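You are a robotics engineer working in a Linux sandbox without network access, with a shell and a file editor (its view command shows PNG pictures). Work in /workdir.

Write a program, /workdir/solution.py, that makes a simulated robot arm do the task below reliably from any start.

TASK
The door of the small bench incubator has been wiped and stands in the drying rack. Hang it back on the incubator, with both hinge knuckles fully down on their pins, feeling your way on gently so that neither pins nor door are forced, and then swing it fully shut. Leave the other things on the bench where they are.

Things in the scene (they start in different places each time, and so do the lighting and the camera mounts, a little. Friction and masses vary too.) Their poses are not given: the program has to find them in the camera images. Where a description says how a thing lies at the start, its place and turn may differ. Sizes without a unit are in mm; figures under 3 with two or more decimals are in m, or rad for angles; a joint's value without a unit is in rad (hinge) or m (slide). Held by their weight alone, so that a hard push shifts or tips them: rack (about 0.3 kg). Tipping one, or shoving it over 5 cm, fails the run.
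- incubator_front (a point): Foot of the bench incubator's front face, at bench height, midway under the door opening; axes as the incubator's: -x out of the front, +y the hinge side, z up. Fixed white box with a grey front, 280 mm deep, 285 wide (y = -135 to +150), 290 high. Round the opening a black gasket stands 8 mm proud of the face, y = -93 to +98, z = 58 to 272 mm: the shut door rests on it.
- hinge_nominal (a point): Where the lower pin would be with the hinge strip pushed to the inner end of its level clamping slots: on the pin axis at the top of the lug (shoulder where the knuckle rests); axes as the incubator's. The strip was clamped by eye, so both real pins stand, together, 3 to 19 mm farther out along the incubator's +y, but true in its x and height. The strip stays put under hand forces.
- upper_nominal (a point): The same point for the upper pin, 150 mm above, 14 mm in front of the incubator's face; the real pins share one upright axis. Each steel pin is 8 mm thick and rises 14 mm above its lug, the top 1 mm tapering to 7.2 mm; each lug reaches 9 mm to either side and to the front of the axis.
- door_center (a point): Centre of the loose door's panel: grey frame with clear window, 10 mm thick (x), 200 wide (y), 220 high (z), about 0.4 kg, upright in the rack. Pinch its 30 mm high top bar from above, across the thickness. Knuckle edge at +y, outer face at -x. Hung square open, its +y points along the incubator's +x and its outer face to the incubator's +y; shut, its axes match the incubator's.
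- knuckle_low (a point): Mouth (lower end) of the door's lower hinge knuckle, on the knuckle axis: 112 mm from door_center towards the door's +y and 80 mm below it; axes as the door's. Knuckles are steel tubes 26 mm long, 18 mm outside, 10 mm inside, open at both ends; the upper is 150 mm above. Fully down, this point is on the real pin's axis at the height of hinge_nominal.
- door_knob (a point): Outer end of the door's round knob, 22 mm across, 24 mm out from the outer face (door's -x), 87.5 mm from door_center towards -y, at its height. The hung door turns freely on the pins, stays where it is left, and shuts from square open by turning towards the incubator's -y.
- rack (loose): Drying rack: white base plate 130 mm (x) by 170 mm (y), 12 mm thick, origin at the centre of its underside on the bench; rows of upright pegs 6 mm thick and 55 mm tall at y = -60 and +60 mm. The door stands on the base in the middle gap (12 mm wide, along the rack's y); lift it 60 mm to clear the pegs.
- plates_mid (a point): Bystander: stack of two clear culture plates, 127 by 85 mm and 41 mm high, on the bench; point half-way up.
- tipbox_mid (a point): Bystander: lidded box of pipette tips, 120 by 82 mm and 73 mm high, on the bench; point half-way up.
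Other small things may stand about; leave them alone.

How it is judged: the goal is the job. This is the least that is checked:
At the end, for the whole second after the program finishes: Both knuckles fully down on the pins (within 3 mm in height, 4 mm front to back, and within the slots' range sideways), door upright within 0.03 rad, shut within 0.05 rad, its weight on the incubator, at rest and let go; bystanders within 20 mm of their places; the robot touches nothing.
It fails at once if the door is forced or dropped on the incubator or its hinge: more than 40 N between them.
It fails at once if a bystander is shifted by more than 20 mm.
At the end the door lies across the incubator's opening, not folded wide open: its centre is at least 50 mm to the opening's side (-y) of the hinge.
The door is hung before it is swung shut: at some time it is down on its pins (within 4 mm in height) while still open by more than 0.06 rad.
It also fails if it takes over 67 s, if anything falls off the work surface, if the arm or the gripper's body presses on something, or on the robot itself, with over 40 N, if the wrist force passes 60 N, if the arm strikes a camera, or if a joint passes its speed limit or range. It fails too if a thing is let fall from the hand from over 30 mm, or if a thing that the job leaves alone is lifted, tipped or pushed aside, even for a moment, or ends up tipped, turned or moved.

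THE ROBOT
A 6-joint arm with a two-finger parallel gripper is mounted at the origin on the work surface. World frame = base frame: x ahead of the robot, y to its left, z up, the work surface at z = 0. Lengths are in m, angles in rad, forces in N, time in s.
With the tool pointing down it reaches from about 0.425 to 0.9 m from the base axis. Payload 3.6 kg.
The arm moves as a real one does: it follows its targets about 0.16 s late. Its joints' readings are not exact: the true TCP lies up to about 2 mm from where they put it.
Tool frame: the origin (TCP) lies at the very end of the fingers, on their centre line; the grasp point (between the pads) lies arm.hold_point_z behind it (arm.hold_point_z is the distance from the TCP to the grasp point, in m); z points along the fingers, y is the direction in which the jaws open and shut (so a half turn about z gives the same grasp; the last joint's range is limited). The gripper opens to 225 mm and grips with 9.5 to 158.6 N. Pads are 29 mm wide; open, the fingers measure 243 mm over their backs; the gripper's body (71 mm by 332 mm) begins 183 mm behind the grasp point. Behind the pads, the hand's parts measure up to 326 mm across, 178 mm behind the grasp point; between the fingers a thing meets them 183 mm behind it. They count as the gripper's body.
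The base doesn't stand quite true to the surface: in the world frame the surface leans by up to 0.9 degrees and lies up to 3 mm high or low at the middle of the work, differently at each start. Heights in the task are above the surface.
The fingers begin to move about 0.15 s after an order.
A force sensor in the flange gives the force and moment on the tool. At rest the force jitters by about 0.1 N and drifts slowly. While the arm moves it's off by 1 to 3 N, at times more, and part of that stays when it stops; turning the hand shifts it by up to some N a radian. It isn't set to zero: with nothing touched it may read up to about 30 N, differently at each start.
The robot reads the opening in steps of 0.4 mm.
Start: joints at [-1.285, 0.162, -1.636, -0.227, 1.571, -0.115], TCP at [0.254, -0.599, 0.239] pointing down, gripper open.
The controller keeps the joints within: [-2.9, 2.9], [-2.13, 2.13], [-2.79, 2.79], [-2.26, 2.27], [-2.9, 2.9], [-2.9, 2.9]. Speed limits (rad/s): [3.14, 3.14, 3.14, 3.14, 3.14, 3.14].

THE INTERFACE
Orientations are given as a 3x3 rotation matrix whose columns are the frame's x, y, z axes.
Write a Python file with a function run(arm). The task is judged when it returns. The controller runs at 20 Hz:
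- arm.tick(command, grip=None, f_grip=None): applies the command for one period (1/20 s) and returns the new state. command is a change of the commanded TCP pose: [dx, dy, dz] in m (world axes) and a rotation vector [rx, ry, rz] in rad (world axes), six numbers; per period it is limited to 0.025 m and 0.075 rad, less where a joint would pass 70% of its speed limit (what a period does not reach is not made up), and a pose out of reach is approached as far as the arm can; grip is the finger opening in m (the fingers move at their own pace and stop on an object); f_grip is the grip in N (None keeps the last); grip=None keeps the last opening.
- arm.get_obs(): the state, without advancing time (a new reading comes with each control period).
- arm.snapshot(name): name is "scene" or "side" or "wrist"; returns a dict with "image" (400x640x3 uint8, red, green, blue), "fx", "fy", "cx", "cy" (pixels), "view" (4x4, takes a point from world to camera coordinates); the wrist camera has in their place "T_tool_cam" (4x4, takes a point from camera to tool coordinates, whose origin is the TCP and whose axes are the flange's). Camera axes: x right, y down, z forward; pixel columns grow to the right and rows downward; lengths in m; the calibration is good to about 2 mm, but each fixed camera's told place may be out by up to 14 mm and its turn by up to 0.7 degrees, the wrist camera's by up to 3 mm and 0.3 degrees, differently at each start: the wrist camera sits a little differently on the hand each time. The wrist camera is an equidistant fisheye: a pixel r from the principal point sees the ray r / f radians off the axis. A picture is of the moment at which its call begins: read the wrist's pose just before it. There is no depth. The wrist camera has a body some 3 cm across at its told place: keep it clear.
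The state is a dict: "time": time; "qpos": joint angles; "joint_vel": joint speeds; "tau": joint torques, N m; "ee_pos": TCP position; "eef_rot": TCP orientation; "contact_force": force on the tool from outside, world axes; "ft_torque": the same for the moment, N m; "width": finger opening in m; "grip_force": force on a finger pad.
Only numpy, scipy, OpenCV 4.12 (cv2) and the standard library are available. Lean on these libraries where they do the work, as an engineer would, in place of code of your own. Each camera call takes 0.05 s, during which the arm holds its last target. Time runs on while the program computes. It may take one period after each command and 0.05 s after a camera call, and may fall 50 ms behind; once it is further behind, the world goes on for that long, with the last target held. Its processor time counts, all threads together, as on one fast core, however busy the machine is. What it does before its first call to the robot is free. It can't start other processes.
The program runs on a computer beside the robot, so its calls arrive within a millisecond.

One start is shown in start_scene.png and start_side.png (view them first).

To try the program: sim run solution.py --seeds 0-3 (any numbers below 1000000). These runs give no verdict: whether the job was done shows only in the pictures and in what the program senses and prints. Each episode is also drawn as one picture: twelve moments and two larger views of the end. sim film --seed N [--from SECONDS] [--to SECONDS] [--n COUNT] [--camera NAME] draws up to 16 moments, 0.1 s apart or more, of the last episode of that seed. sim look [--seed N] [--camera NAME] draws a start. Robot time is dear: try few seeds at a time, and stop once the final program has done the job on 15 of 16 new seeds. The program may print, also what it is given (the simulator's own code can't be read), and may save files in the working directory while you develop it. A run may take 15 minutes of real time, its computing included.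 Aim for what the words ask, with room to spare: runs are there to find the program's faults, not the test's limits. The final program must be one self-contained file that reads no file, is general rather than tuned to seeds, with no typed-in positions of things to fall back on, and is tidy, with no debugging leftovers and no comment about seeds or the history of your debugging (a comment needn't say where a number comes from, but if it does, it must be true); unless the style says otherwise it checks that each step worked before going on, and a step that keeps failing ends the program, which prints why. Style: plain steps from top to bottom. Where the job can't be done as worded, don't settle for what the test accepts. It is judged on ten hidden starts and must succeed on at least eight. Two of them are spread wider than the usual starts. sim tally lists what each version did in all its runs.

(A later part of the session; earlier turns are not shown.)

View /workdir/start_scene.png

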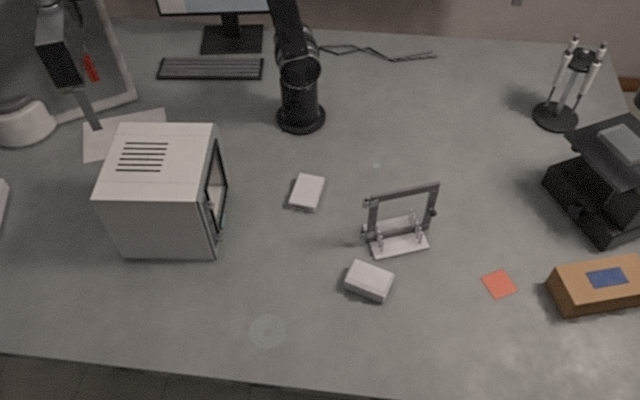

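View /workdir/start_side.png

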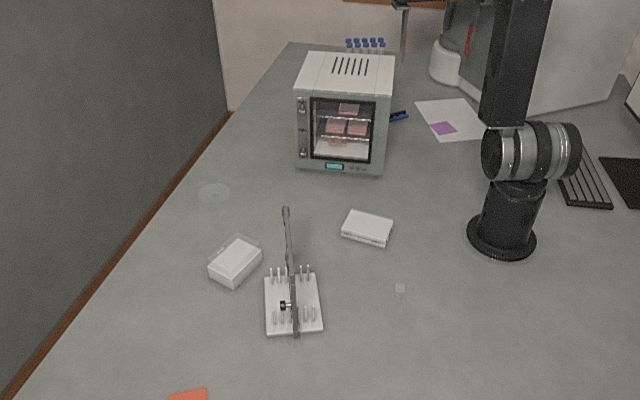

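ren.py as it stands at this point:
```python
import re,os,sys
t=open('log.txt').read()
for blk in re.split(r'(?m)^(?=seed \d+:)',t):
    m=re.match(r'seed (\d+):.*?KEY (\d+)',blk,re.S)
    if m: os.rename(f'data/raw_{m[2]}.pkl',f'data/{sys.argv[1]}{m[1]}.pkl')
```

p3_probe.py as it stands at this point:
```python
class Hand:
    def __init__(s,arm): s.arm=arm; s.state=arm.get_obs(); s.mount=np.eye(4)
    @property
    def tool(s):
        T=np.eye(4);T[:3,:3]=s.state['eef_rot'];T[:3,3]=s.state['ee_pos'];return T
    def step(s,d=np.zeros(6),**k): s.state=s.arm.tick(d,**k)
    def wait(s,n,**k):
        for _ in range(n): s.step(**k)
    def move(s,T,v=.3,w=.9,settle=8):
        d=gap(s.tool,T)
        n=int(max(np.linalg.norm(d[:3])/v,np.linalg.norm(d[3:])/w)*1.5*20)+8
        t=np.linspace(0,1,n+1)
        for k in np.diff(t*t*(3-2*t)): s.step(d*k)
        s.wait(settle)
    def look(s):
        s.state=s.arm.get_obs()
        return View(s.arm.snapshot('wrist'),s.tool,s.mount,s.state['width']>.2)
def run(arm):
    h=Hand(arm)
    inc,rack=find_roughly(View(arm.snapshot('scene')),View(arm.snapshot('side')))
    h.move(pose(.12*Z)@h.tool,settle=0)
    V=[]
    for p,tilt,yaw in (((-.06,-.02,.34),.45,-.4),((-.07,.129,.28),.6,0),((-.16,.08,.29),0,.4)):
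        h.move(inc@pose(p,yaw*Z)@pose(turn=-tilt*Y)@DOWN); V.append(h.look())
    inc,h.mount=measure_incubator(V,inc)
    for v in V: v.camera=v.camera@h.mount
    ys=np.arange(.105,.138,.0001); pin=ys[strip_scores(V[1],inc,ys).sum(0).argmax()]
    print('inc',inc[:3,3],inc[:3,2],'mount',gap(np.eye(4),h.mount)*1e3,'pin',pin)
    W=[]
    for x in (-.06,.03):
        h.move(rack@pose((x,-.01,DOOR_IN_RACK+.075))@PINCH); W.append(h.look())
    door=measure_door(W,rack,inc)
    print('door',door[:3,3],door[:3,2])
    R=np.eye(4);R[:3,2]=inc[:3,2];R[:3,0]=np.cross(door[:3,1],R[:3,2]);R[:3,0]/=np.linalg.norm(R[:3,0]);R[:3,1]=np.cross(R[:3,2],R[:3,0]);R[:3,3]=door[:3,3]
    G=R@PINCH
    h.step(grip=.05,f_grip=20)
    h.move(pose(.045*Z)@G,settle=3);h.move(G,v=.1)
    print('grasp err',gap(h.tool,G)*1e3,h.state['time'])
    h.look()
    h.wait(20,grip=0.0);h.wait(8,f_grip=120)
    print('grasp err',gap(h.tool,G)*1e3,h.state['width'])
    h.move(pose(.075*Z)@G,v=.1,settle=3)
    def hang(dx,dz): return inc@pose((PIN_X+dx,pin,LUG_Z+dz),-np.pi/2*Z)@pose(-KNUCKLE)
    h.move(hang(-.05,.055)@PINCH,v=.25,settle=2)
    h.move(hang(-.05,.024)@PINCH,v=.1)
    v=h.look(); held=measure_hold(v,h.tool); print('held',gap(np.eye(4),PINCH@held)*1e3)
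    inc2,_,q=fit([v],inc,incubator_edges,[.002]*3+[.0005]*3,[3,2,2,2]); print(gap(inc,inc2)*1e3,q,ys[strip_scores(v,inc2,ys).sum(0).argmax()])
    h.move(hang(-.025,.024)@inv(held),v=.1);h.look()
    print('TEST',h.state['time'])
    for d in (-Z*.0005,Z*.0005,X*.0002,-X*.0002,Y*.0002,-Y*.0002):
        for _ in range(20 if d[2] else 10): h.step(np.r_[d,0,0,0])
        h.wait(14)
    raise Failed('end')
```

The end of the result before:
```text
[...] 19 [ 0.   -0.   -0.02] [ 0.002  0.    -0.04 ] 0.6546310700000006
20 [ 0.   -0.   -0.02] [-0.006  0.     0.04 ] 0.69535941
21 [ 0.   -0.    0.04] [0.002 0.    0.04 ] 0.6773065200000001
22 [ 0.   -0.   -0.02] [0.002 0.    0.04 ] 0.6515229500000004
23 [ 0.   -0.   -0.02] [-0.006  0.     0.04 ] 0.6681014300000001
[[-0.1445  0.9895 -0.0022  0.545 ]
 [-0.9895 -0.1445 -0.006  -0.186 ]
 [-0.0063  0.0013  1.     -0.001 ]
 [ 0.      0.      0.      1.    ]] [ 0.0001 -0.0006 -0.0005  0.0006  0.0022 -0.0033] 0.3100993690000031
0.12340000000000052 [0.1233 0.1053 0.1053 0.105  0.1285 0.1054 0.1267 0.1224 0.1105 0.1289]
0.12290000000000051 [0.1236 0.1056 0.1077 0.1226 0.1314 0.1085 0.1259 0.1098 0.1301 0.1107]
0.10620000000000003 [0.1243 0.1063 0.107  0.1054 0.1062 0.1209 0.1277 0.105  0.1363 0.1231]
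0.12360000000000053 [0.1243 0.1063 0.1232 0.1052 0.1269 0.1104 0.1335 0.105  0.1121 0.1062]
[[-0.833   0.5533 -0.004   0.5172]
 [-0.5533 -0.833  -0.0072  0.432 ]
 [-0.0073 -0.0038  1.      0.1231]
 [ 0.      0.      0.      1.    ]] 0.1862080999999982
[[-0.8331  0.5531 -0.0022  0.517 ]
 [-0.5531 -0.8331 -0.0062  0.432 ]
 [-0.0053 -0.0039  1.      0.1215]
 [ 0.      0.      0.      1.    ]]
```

```bash
cd /workdir; sed -i 's/np.arange(.105,.138,.0001)/np.arange(.111,.133,.0001)/' p3_probe.py; cat p1_vision.py p2_find.py p3_probe.py wrap.py > probe2.py; sim run probe2.py --seeds 1-2 | tee log.txt; python3 ren.py a
```

```text
seed 1: ran (32.22 s, 1.27 s of it while the program computed)
  peaks (forces smoothed over 0.04 s; joint_speed as a share of its limit): {'wrist_N': 5.71, 'joint_speed': 0.34}
  printed:
    inc [ 0.5036 -0.1182 -0.0004] [0.0074 0.001  1.    ] mount [ 1.6706 -2.0088 -0.7344 -0.8117 -0.2411 -1.7666] pin 0.11480000000000011
    door [0.4483 0.2499 0.1176] [ 0.0027 -0.0007  1.    ]
    grasp err [-1.4181  0.1435  0.6718 -0.2264  0.797  -1.1915] 15.275
    grasp err [-1.3317  0.0303  0.7502 -0.5093  0.5344 -1.1766] 0.009594
    held [ 1.3669  1.5408 -0.0224 -0.      0.      0.2005]
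    [-0.3879 -0.0831 -0.203   0.0053 -0.1244 -0.1513] 0.9413919413919414 0.11510000000000012
    TEST 22.675
    Traceback (most recent call last):
      File "/workdir/probe2.py", line 447, in run
        try: _run(A())
             ~~~~^^^^^
      File "/workdir/probe2.py", line 433, in run
        raise Failed('end')
    program.Failed: end
    
    KEY 76394451
seed 2: ran (34.31 s, 1.16 s of it while the program computed)
  peaks (forces smoothed over 0.04 s; joint_speed as a share of its limit): {'wrist_N': 6.27, 'joint_speed': 0.36}
  printed:
    inc [ 0.527  -0.1842 -0.0055] [-0.0055 -0.0059  1.    ] mount [ 0.4838 -1.8224 -0.5224  1.4198 -1.6257 -3.4052] pin 0.11900000000000023
    door [0.4873 0.3762 0.1183] [-0.0039 -0.006   1.    ]
    grasp err [-0.6459  0.5649  0.5443 -1.2001  0.5361 -1.4105] 16.1083
    grasp err [-0.6332  0.5729  0.6024 -1.1467  0.4687 -1.4228] 0.009594
    held [ 1.1049 -0.1785  0.0158  0.     -0.     -0.5343]
    [-0.528   0.6639 -0.2146  0.0413  0.0874 -0.0417] 0.9413919413919414 0.11950000000000024
    TEST 24.7583
    Traceback (most recent call last):
      File "/workdir/probe2.py", line 447, in run
        try: _run(A())
             ~~~~^^^^^
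      File "/workdir/probe2.py", line 433, in run
        raise Failed('end')
    program.Failed: end
    
    KEY 78235338
seed 1 drawn, picture: /workdir/pics/film_29_1.png
seed 2 drawn, picture: /workdir/pics/film_29_2.png
2 run
```

View /workdir/pics/film_29_1.png

```bash
cd /workdir; python3 -c "
import pickle,numpy as np,cv2
np.set_printoptions(suppress=True,linewidth=200,precision=2)
d=pickle.load(open('data/a1.pkl','rb'));L=d['log']
c=0;p0=None
for u,o in L:
  if 15.2<o['time']<18: print('%.2f'%o['time'],o['ee_pos']*1e3,o['contact_force'],o['ft_torque'],o['width'],o['grip_force'])
  if o['time']>22.7:
    if p0 is None:p0=o['ee_pos']
    c=c+u[:3]
    if round(o['time']*20)%2:print('%.2f'%o['time'],c*1e3,(o['ee_pos']-p0)*1e3,o['contact_force'],o['ft_torque'])
I=[s[2]['image'][:300,:,::-1] for k in (1,2) for s in pickle.load(open(f'data/a{k}.pkl','rb'))['shots'][2:]]
I=[i[:,100:540] for i in I]
cv2.imwrite('m1.png',np.vstack([np.hstack(I[4*k:4*k+4]) for k in range(4)]))
"
```

View /workdir/m1.png

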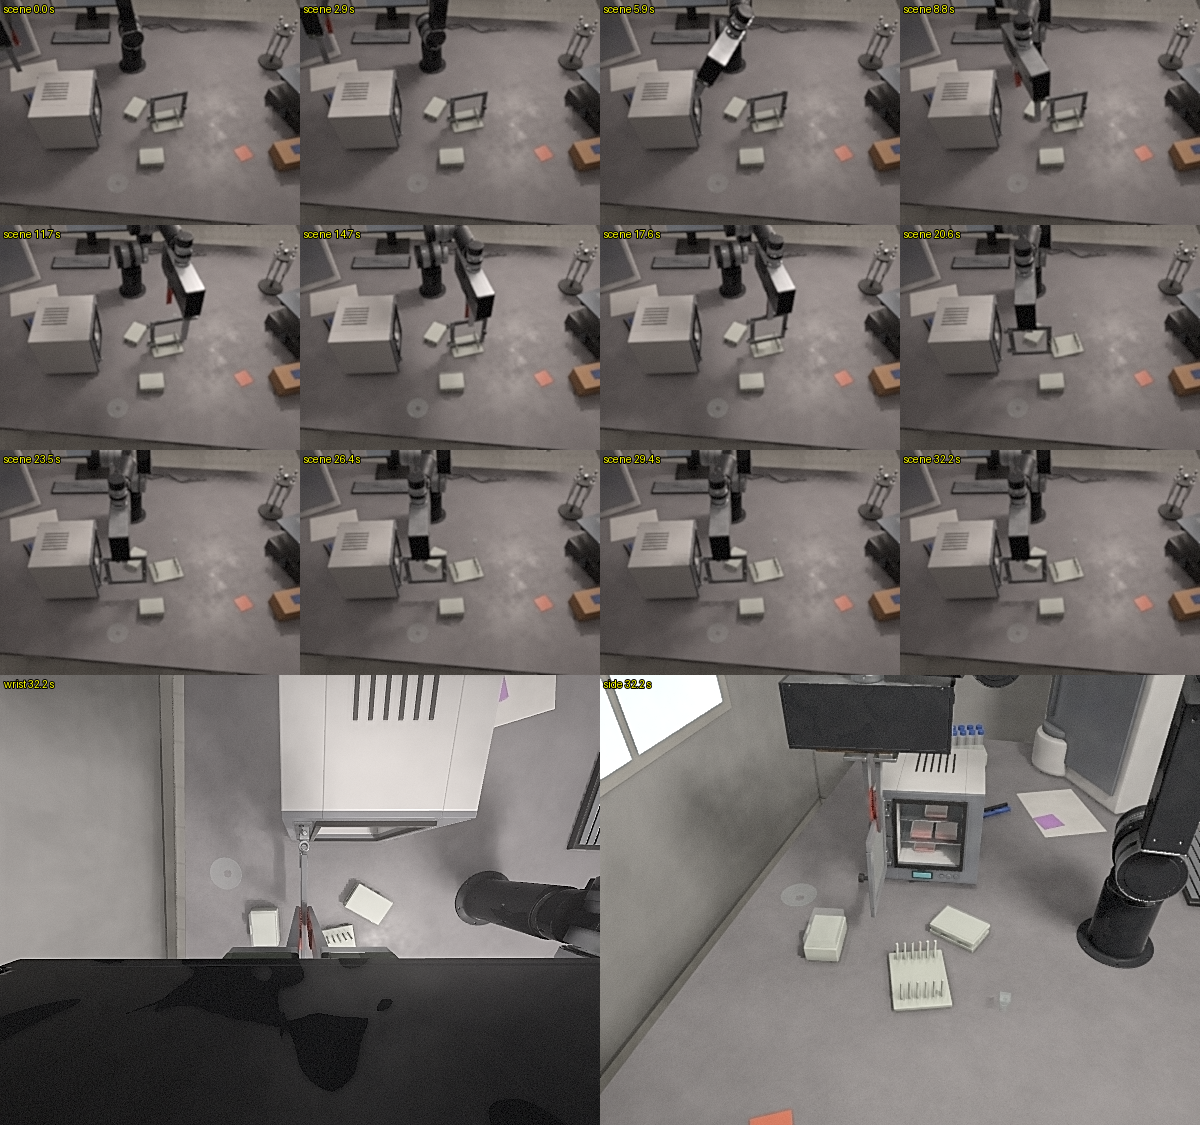

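```text
15.22 [450.37 249.8  200.9 ] [ 0.36 -4.27 -1.19] [ 0.02 -0.04 -0.  ] 0.050184000000000006 0.0
15.28 [450.36 249.83 200.89] [ 0.16 -4.12 -1.42] [ 0.01 -0.04  0.  ] 0.050184000000000006 0.0
15.38 [450.32 249.88 200.86] [ 0.36 -4.52 -1.29] [-0.   -0.04 -0.  ] 0.050184000000000006 0.0
15.43 [450.31 249.9  200.85] [ 0.61 -4.46 -1.19] [ 0.   -0.05  0.  ] 0.050184000000000006 0.0
15.47 [450.31 249.91 200.85] [ 0.39 -4.47 -1.33] [ 0.01 -0.04 -0.  ] 0.050184000000000006 0.0
15.53 [450.3  249.92 200.84] [ 0.36 -4.35 -0.81] [-0.01 -0.01 -0.01] 0.047232 0.0
15.57 [450.3  249.93 200.84] [ 0.42 -4.42 -0.7 ] [ 0.   -0.02  0.  ] 0.041697000000000005 0.0
15.62 [450.29 249.94 200.83] [ 0.54 -4.48 -0.97] [-0.01 -0.01 -0.01] 0.035424000000000004 0.0
15.68 [450.29 249.94 200.83] [ 0.29 -4.53 -0.61] [-0.   -0.01 -0.  ] 0.028782000000000002 0.0
15.72 [450.29 249.95 200.83] [ 0.43 -4.62 -0.78] [-0.   -0.01 -0.01] 0.02214 0.0
15.78 [450.29 249.95 200.83] [ 0.47 -4.37 -0.9 ] [-0.01 -0.01 -0.01] 0.015498000000000001 0.0
15.82 [450.28 249.93 200.82] [ 0.11 -5.03 -0.31] [-0.47  0.32  0.01] 0.009963000000000001 21.72803521156311
15.88 [450.27 249.94 200.8 ] [-0.05 -4.73 -2.97] [-0.11  0.13  0.01] 0.009963000000000001 19.93149608373642
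15.93 [450.27 249.95 200.81] [-0.4  -4.4  -3.24] [-0.1   0.14 -0.02] 0.009963000000000001 19.909116625785828
15.97 [450.27 249.95 200.81] [-0.2  -4.43 -3.16] [-0.11  0.14 -0.02] 0.009963000000000001 19.909382164478302
16.02 [450.27 249.95 200.81] [-0.32 -4.5  -2.99] [-0.08  0.14 -0.01] 0.009963000000000001 19.909000396728516
16.07 [450.27 249.95 200.81] [-0.18 -4.43 -3.14] [-0.1   0.13 -0.  ] 0.009963000000000001 19.910155534744263
16.12 [450.28 249.95 200.81] [-0.42 -4.45 -3.06] [-0.1   0.14 -0.02] 0.009963000000000001 19.909406304359436
16.18 [450.27 249.95 200.81] [-0.26 -4.71 -3.09] [-0.09  0.13 -0.02] 0.009963000000000001 19.909186363220215
16.23 [450.28 249.95 200.82] [-0.53 -4.47 -2.97] [-0.09  0.13 -0.01] 0.009963000000000001 19.90965574979782
16.27 [450.27 249.95 200.81] [-0.21 -4.59 -3.06] [-0.09  0.12 -0.01] 0.009963000000000001 19.90915060043335
16.32 [450.27 249.95 200.81] [-0.2  -4.58 -2.97] [-0.09  0.14 -0.01] 0.009963000000000001 19.90984082221985
16.38 [450.27 249.95 200.81] [-0.14 -4.51 -2.79] [-0.03  0.14 -0.02] 0.009594 119.8965311050415
16.43 [450.27 249.95 200.81] [-0.37 -4.67 -3.26] [-0.05  0.18 -0.02] 0.009594 119.88845586776733
16.48 [450.28 249.95 200.81] [-0.47 -4.54 -3.13] [-0.05  0.16 -0.03] 0.009594 119.88862037658691
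16.52 [450.27 249.95 200.81] [-0.41 -4.52 -3.33] [-0.05  0.17 -0.02] 0.009594 119.88845229148865
16.57 [450.27 249.95 200.81] [-0.19 -4.54 -3.13] [-0.04  0.18 -0.02] 0.009594 119.8888635635376
16.62 [450.27 249.95 200.81] [-0.44 -4.51 -3.17] [-0.05  0.18 -0.01] 0.009594 119.88860607147217
16.68 [450.27 249.95 200.81] [-0.55 -4.57 -3.35] [-0.04  0.18 -0.02] 0.009594 119.88807320594788
16.73 [450.27 249.95 200.81] [-0.59 -4.48 -3.08] [-0.05  0.18 -0.02] 0.009594 119.88830208778381
16.77 [450.27 249.95 200.81] [-0.36 -4.66 -3.17] [-0.04  0.18 -0.01] 0.009594 119.88843083381653
16.82 [450.27 249.95 200.81] [-0.58 -4.72 -3.12] [-0.05  0.17 -0.01] 0.009594 119.88911747932434
16.88 [450.27 249.95 200.81] [-0.56 -4.69 -3.14] [-0.04  0.17 -0.01] 0.009594 119.88784074783325
16.93 [450.27 249.95 200.81] [-0.57 -4.49 -3.24] [-0.05  0.17 -0.02] 0.009594 119.88830208778381
16.98 [450.27 249.95 200.81] [-0.35 -4.58 -3.29] [-0.06  0.16 -0.02] 0.009594 119.88854885101318
17.02 [449.97 249.83 200.8 ] [ 1.89 -3.44  3.84] [ 0.35 -0.57 -0.02] 0.009594 119.91010308265686
17.07 [448.99 249.47 200.83] [ 1.19 -4.24 -3.79] [ 0.11 -0.44  0.01] 0.009594 119.93022680282593
17.12 [447.87 249.05 201.18] [ 1.08 -2.79 -7.83] [ 0.22 -0.29 -0.  ] 0.009594 119.92348551750183
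17.18 [447.45 248.88 202.99] [ 0.86 -3.53 -7.94] [ 0.06 -0.16  0.01] 0.009594 119.90614771842957
17.23 [447.82 249.03 206.23] [ 0.3  -3.45 -7.39] [ 0.04 -0.06  0.01] 0.009594 119.8960268497467
17.27 [448.42 249.25 210.15] [ 0.29 -4.47 -5.69] [ 0.05 -0.1   0.01] 0.009594 119.89953875541687
17.32 [448.9  249.43 214.24] [ 0.1  -4.42 -6.74] [-0.03  0.17  0.02] 0.009594 119.8929512500763
17.38 [449.1  249.51 218.22] [-0.08 -4.72 -6.91] [-0.07  0.21  0.02] 0.009594 119.88631010055542
17.43 [449.27 249.57 222.25] [-0.45 -4.56 -6.42] [-0.08  0.28  0.01] 0.009594 119.88811254501343
17.48 [449.42 249.62 226.31] [ 0.2  -4.24 -5.79] [-0.07  0.25  0.01] 0.009594 119.88853812217712
17.52 [449.52 249.66 230.36] [ 0.02 -4.4  -5.81] [-0.08  0.27  0.  ] 0.009594 119.88758325576782
17.57 [449.58 249.69 234.38] [-0.35 -3.97 -6.16] [-0.07  0.27  0.02] 0.009594 119.88712906837463
17.62 [449.6  249.7  238.34] [-0.62 -3.89 -5.88] [-0.07  0.27  0.02] 0.009594 119.88762974739075
17.68 [449.61 249.7  242.25] [-0.39 -4.27 -6.01] [-0.08  0.26  0.01] 0.009594 119.88772630691528
17.73 [449.61 249.7  246.08] [ 0.33 -2.87 -5.74] [-0.06  0.23  0.01] 0.009594 119.88847732543945
17.77 [449.6  249.69 249.83] [-0.3  -3.86 -5.5 ] [-0.05  0.18  0.01] 0.009594 119.88898515701294
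17.82 [449.59 249.69 253.44] [ 0.44 -3.55 -5.58] [-0.02  0.12  0.01] 0.009594 119.8908805847168
17.88 [449.59 249.69 256.91] [ 0.89 -4.21 -5.38] [ 0.04 -0.09  0.01] 0.009594 119.89853382110596
17.93 [449.59 249.69 260.21] [ 0.51 -3.94 -5.38] [ 0.03 -0.05  0.  ] 0.009594 119.89861249923706
17.98 [449.55 249.67 263.25] [ 0.1  -4.03 -5.39] [ 0.05 -0.04  0.  ] 0.009594 119.89893078804016
```

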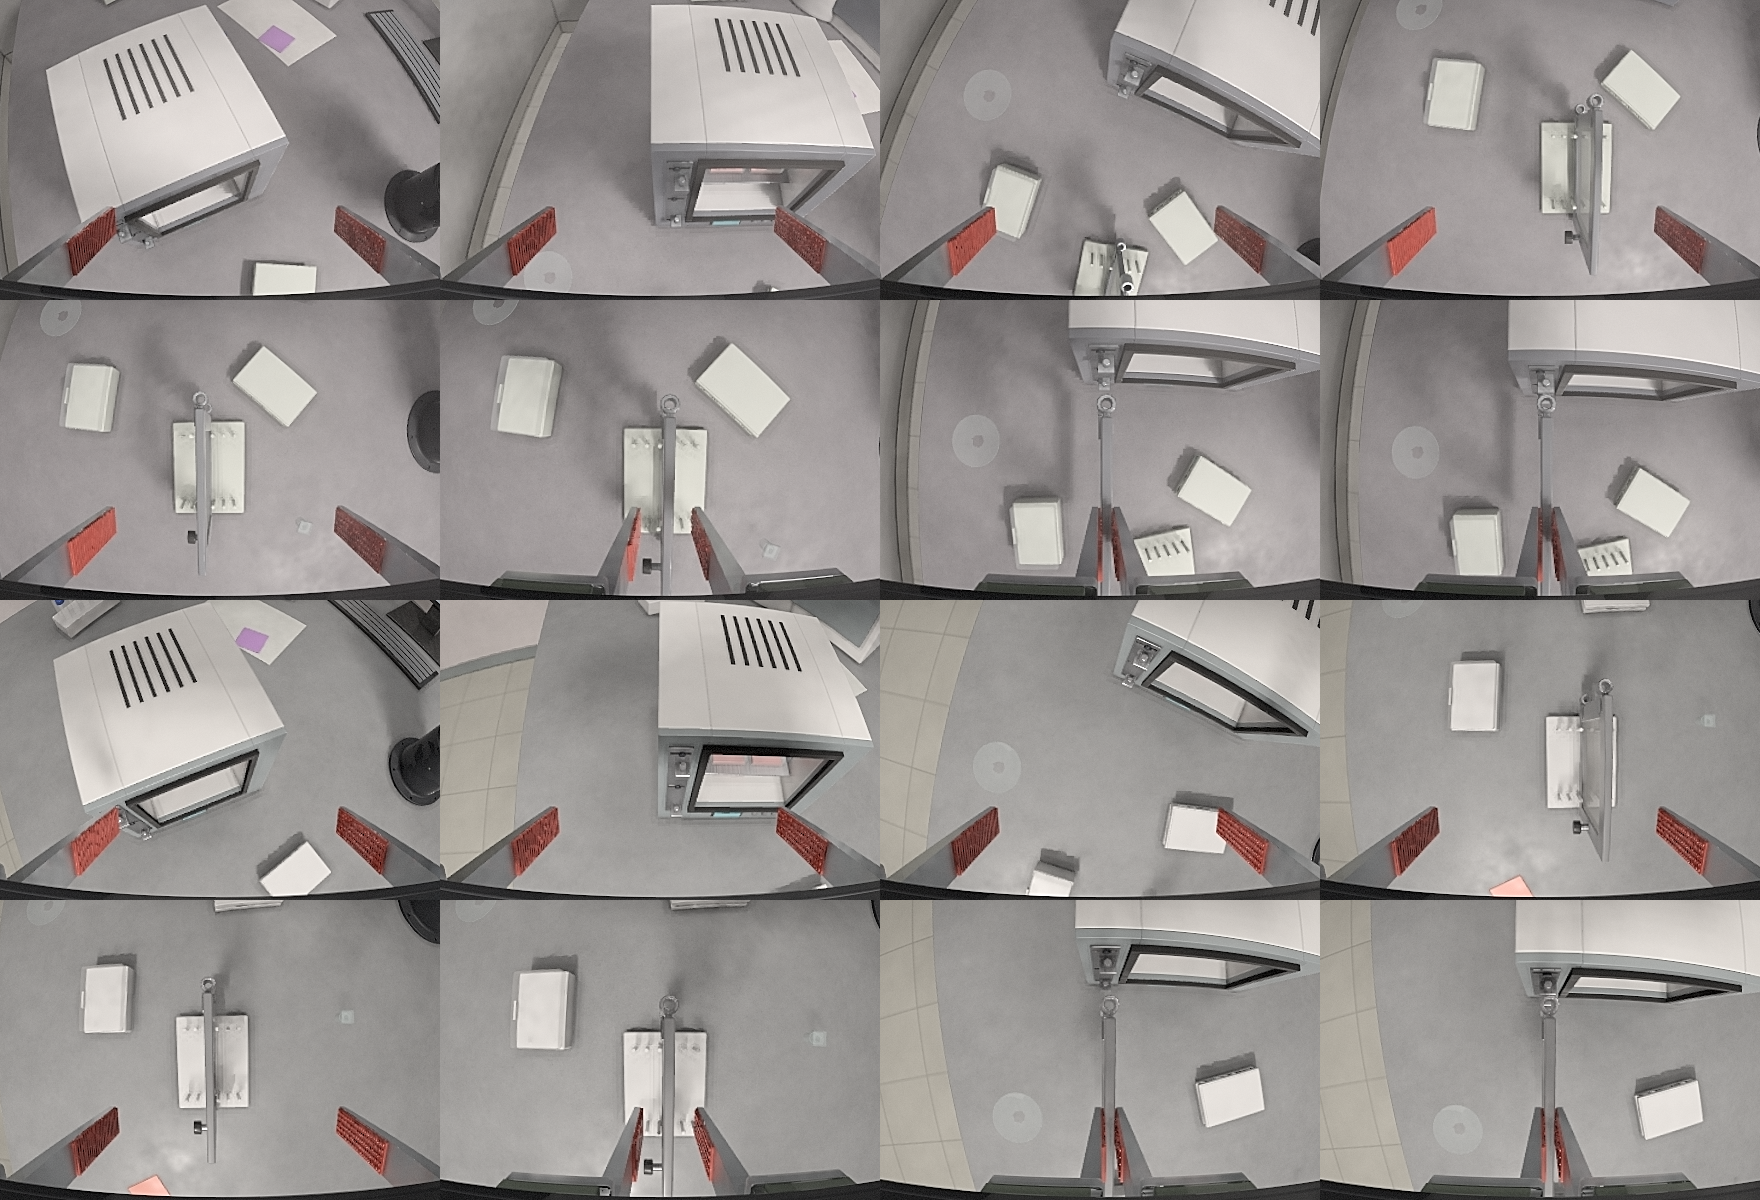

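```bash
cd /workdir; python3 -c "
import pickle,numpy as np,cv2
np.set_printoptions(suppress=True,linewidth=200,precision=2)
d=pickle.load(open('data/a1.pkl','rb'));L=d['log']
c=0;p0=None
for i,(u,o) in enumerate(L):
  if o['time']>22.7:
    if p0 is None:p0=o['ee_pos']
    c=c+u[:3]
    if i%2:print('%.2f'%o['time'],c*1e3,(o['ee_pos']-p0)*1e3,o['contact_force'],o['ft_torque'])
"
```

```text
22.77 [ 0.   0.  -0.5] [0. 0. 0.] [-0.34 -3.83 -5.08] [ 0.03 -0.05  0.02]
22.88 [ 0.   0.  -1.5] [ 0.  0. -0.] [-0.44 -3.84 -4.8 ] [ 0.01 -0.06  0.01]
22.98 [ 0.   0.  -2.5] [ 0.99 -0.04  0.61] [-0.62 -4.08 -4.88] [ 0.03 -0.05 -0.  ]
23.07 [ 0.   0.  -3.5] [ 2.14 -0.09  1.06] [-0.76 -3.32 -4.74] [ 0.02 -0.06 -0.01]
23.18 [ 0.   0.  -4.5] [ 3.01 -0.13  0.98] [-0.19 -4.01 -4.13] [ 0.03 -0.12  0.01]
23.27 [ 0.   0.  -5.5] [ 2.34 -0.1  -0.91] [-0.59 -4.27 -4.85] [ 0.02 -0.02  0.01]
23.38 [ 0.   0.  -6.5] [ 1.66 -0.07 -2.79] [-0.52 -4.85 -4.84] [ 0.02 -0.02  0.01]
23.48 [ 0.   0.  -7.5] [ 1.31 -0.05 -4.25] [-0.15 -4.37 -4.96] [ 0.01 -0.03  0.01]
23.57 [ 0.   0.  -8.5] [ 1.1  -0.04 -5.5 ] [-0.22 -4.11 -4.79] [ 0.02 -0.04  0.01]
23.68 [ 0.   0.  -9.5] [ 0.98 -0.04 -6.64] [-0.35 -4.45 -4.79] [ 0.02 -0.05  0.01]
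23.77 [  0.   0. -10.] [ 0.9  -0.04 -7.73] [-0.1  -4.4  -4.83] [ 0.02 -0.05  0.01]
23.88 [  0.   0. -10.] [ 0.83 -0.04 -8.51] [ 0.05 -4.45 -4.97] [ 0.02 -0.04  0.02]
23.98 [  0.   0. -10.] [ 0.83 -0.03 -8.73] [ 0.15 -4.65 -5.09] [ 0.02 -0.05  0.02]
24.07 [  0.   0. -10.] [ 0.84 -0.03 -8.77] [-0.15 -4.53 -5.01] [ 0.03 -0.05  0.02]
24.18 [  0.   0. -10.] [ 0.83 -0.04 -8.79] [-0.01 -4.6  -4.69] [ 0.02 -0.05  0.01]
24.27 [  0.   0. -10.] [ 0.83 -0.03 -8.79] [-0.06 -4.54 -4.81] [ 0.02 -0.05  0.01]
24.38 [  0.   0. -10.] [ 0.82 -0.03 -8.8 ] [ 0.03 -4.51 -4.91] [ 0.03 -0.05  0.01]
24.48 [ 0.   0.  -9.5] [ 0.82 -0.03 -8.81] [-0.08 -4.72 -5.05] [ 0.03 -0.05  0.01]
24.57 [ 0.   0.  -8.5] [ 0.82 -0.03 -8.8 ] [-0.15 -4.67 -5.03] [ 0.01 -0.04  0.01]
24.68 [ 0.   0.  -7.5] [ 0.83 -0.03 -8.79] [-0.03 -4.52 -5.14] [ 0.03 -0.04  0.01]
24.77 [ 0.   0.  -6.5] [ 0.8  -0.03 -8.81] [ 1.23 -4.56 -4.06] [ 0.02 -0.22  0.01]
24.88 [ 0.   0.  -5.5] [-0.52  0.02 -9.24] [-0.42 -4.83 -6.09] [0.03 0.03 0.02]
24.98 [ 0.   0.  -4.5] [-0.11  0.01 -7.58] [-0.01 -4.82 -5.87] [ 0.02 -0.07  0.02]
25.07 [ 0.   0.  -3.5] [ 0.35 -0.01 -5.95] [ 0.18 -4.56 -5.22] [ 0.03 -0.07  0.01]
25.18 [ 0.   0.  -2.5] [ 0.56 -0.02 -4.69] [ 0.33 -4.29 -5.01] [ 0.02 -0.08  0.01]
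25.27 [ 0.   0.  -1.5] [ 0.67 -0.02 -3.64] [-0.08 -4.22 -5.07] [ 0.02 -0.07  0.02]
25.38 [ 0.   0.  -0.5] [ 0.76 -0.1  -2.7 ] [-0.48 -4.16 -5.88] [ 0.03 -0.07  0.01]
25.48 [0. 0. 0.] [ 0.79 -0.14 -1.82] [-0.2  -4.07 -5.47] [ 0.03 -0.06  0.02]
25.57 [0. 0. 0.] [ 0.81 -0.14 -0.55] [-0.32 -4.32 -5.39] [ 0.03 -0.05  0.01]
25.68 [0. 0. 0.] [ 0.89 -0.15  0.35] [-0.09 -4.44 -5.77] [ 0.04 -0.05  0.02]
25.77 [0. 0. 0.] [ 0.85 -0.15  0.76] [ 0.04 -4.27 -5.47] [ 0.03 -0.05  0.01]
25.88 [0. 0. 0.] [ 0.83 -0.15  0.96] [ 0.16 -3.95 -5.62] [ 0.03 -0.05  0.02]
25.98 [0. 0. 0.] [ 0.83 -0.15  1.07] [ 0.07 -4.05 -6.05] [ 0.04 -0.05  0.02]
26.07 [0. 0. 0.] [ 0.83 -0.15  1.13] [ 0.15 -4.38 -5.62] [ 0.04 -0.05  0.02]
26.18 [0.2 0.  0. ] [ 0.83 -0.14  1.14] [-0.   -4.28 -5.8 ] [ 0.03 -0.04  0.02]
26.27 [0.6 0.  0. ] [ 0.83 -0.15  1.15] [ 0.18 -4.26 -5.69] [ 0.02 -0.05  0.01]
26.38 [1. 0. 0.] [ 1.26 -0.17  1.72] [-0.25 -4.3  -5.91] [ 0.02 -0.04  0.01]
26.48 [1.4 0.  0. ] [ 1.78 -0.19  2.41] [-0.33 -4.2  -5.89] [ 0.03 -0.04  0.  ]
26.57 [1.8 0.  0. ] [ 2.19 -0.21  2.96] [-0.47 -4.74 -5.99] [ 0.03 -0.03  0.01]
26.68 [2. 0. 0.] [ 2.6  -0.22  3.5 ] [-0.46 -4.82 -5.48] [ 0.02 -0.03  0.01]
26.77 [2. 0. 0.] [ 2.89 -0.24  3.89] [-0.6  -4.82 -5.42] [ 0.02 -0.02  0.  ]
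26.88 [2. 0. 0.] [ 3.   -0.24  3.39] [-0.7  -4.6  -5.32] [ 0.02 -0.02  0.01]
26.98 [2. 0. 0.] [ 2.99 -0.24  2.54] [-0.59 -4.57 -5.71] [ 0.03 -0.05  0.01]
27.07 [2. 0. 0.] [ 2.95 -0.24  1.94] [ 0.53 -4.38 -4.78] [ 0.03 -0.2   0.02]
27.18 [2. 0. 0.] [ 2.63 -0.22  1.38] [-0.27 -4.94 -5.42] [ 0.02 -0.04  0.02]
27.27 [2. 0. 0.] [ 2.63 -0.22  1.21] [-0.03 -4.73 -5.66] [ 0.03 -0.05  0.01]
27.38 [1.8 0.  0. ] [ 2.63 -0.22  1.11] [-0.36 -4.86 -5.63] [ 0.02 -0.05  0.02]
27.48 [1.4 0.  0. ] [ 2.63 -0.22  1.11] [-0.25 -4.63 -5.27] [ 0.03 -0.05  0.01]
27.57 [1. 0. 0.] [ 2.63 -0.22  1.12] [-0.24 -4.8  -5.58] [ 0.03 -0.05  0.02]
27.68 [0.6 0.  0. ] [ 2.63 -0.22  1.12] [-0.25 -4.96 -5.7 ] [ 0.02 -0.04  0.01]
27.77 [0.2 0.  0. ] [ 2.63 -0.22  1.11] [-0.45 -4.82 -5.59] [ 0.03 -0.04  0.01]
27.88 [0. 0. 0.] [ 2.63 -0.22  1.11] [-0.52 -4.81 -5.8 ] [ 0.03 -0.05  0.  ]
27.98 [0. 0. 0.] [ 2.62 -0.22  1.11] [-0.47 -4.78 -5.53] [ 0.03 -0.05  0.01]
28.07 [0. 0. 0.] [ 2.22 -0.2   1.12] [ 0.1  -4.95 -5.57] [ 0.01 -0.06  0.02]
28.18 [0. 0. 0.] [ 1.55 -0.18  1.04] [ 0.06 -4.88 -5.66] [ 0.03 -0.04  0.02]
28.27 [0. 0. 0.] [ 1.1  -0.16  1.05] [ 0.13 -5.06 -5.66] [ 0.03 -0.03  0.02]
28.38 [0. 0. 0.] [ 0.84 -0.14  1.07] [ 0.34 -4.89 -5.81] [ 0.03 -0.05  0.02]
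28.48 [0. 0. 0.] [ 0.69 -0.14  1.06] [ 0.45 -4.97 -5.49] [ 0.02 -0.05  0.03]
28.57 [0.  0.2 0. ] [ 0.6  -0.14  1.05] [ 0.34 -5.05 -5.51] [ 0.01 -0.06  0.01]
28.68 [0.  0.6 0. ] [0.55 0.06 1.03] [ 0.25 -4.95 -5.66] [ 0.06 -0.06  0.02]
28.77 [0. 1. 0.] [0.51 0.54 1.03] [ 0.16 -5.2  -5.75] [ 0.03 -0.05  0.02]
28.88 [0.  1.4 0. ] [0.47 0.99 1.02] [ 0.05 -4.77 -5.73] [ 0.02 -0.06  0.03]
28.98 [0.  1.8 0. ] [0.43 1.39 1.02] [ 0.3  -4.67 -5.58] [ 0.02 -0.06  0.02]
29.07 [0. 2. 0.] [0.4  1.78 1.02] [ 0.21 -4.62 -5.45] [ 0.03 -0.06  0.02]
29.18 [0. 2. 0.] [0.38 2.04 1.02] [ 0.07 -4.34 -5.52] [ 0.04 -0.06  0.02]
29.27 [0. 2. 0.] [0.37 2.11 1.02] [ 0.29 -4.24 -5.61] [ 0.03 -0.06  0.03]
29.38 [0. 2. 0.] [0.37 2.13 1.02] [ 0.23 -4.07 -5.54] [ 0.03 -0.07  0.02]
29.48 [0. 2. 0.] [0.37 2.13 1.01] [ 0.08 -4.31 -5.77] [ 0.03 -0.06  0.02]
29.57 [0. 2. 0.] [0.37 2.12 1.02] [ 0.41 -4.37 -5.41] [ 0.03 -0.05  0.03]
29.68 [0. 2. 0.] [0.37 2.12 1.01] [ 0.34 -4.51 -5.78] [ 0.03 -0.05  0.01]
29.77 [0.  1.8 0. ] [0.37 2.12 1.02] [ 0.01 -4.33 -5.63] [ 0.03 -0.07  0.02]
29.88 [0.  1.4 0. ] [0.38 2.4  1.02] [ 0.31 -4.5  -5.81] [ 0.05 -0.05  0.02]
29.98 [0. 1. 0.] [0.38 2.4  1.02] [ 0.19 -4.55 -5.62] [ 0.02 -0.05  0.02]
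30.07 [0.  0.6 0. ] [0.38 2.4  1.02] [ 0.47 -4.55 -5.47] [ 0.02 -0.05  0.01]
30.18 [0.  0.2 0. ] [0.77 2.38 1.26] [ 0.11 -4.16 -5.41] [ 0.02 -0.07  0.01]
30.27 [0. 0. 0.] [0.79 2.39 1.26] [ 0.13 -4.4  -5.67] [ 0.02 -0.04  0.03]
30.38 [0. 0. 0.] [0.79 2.31 1.27] [ 0.41 -3.88 -5.46] [ 0.09 -0.05  0.03]
30.48 [0. 0. 0.] [0.84 1.73 1.27] [ 0.52 -3.76 -5.46] [ 0.03 -0.05  0.02]
30.57 [0. 0. 0.] [0.89 1.2  1.26] [ 0.53 -4.04 -5.79] [ 0.03 -0.04  0.02]
30.68 [0. 0. 0.] [0.92 0.81 1.26] [ 0.19 -3.87 -5.7 ] [ 0.01 -0.05  0.02]
30.77 [0. 0. 0.] [0.94 0.57 1.26] [-0.27 -3.75 -5.58] [ 0.02 -0.06  0.02]
30.88 [0. 0. 0.] [0.95 0.44 1.26] [ 0.16 -3.8  -5.49] [ 0.02 -0.05  0.02]
```

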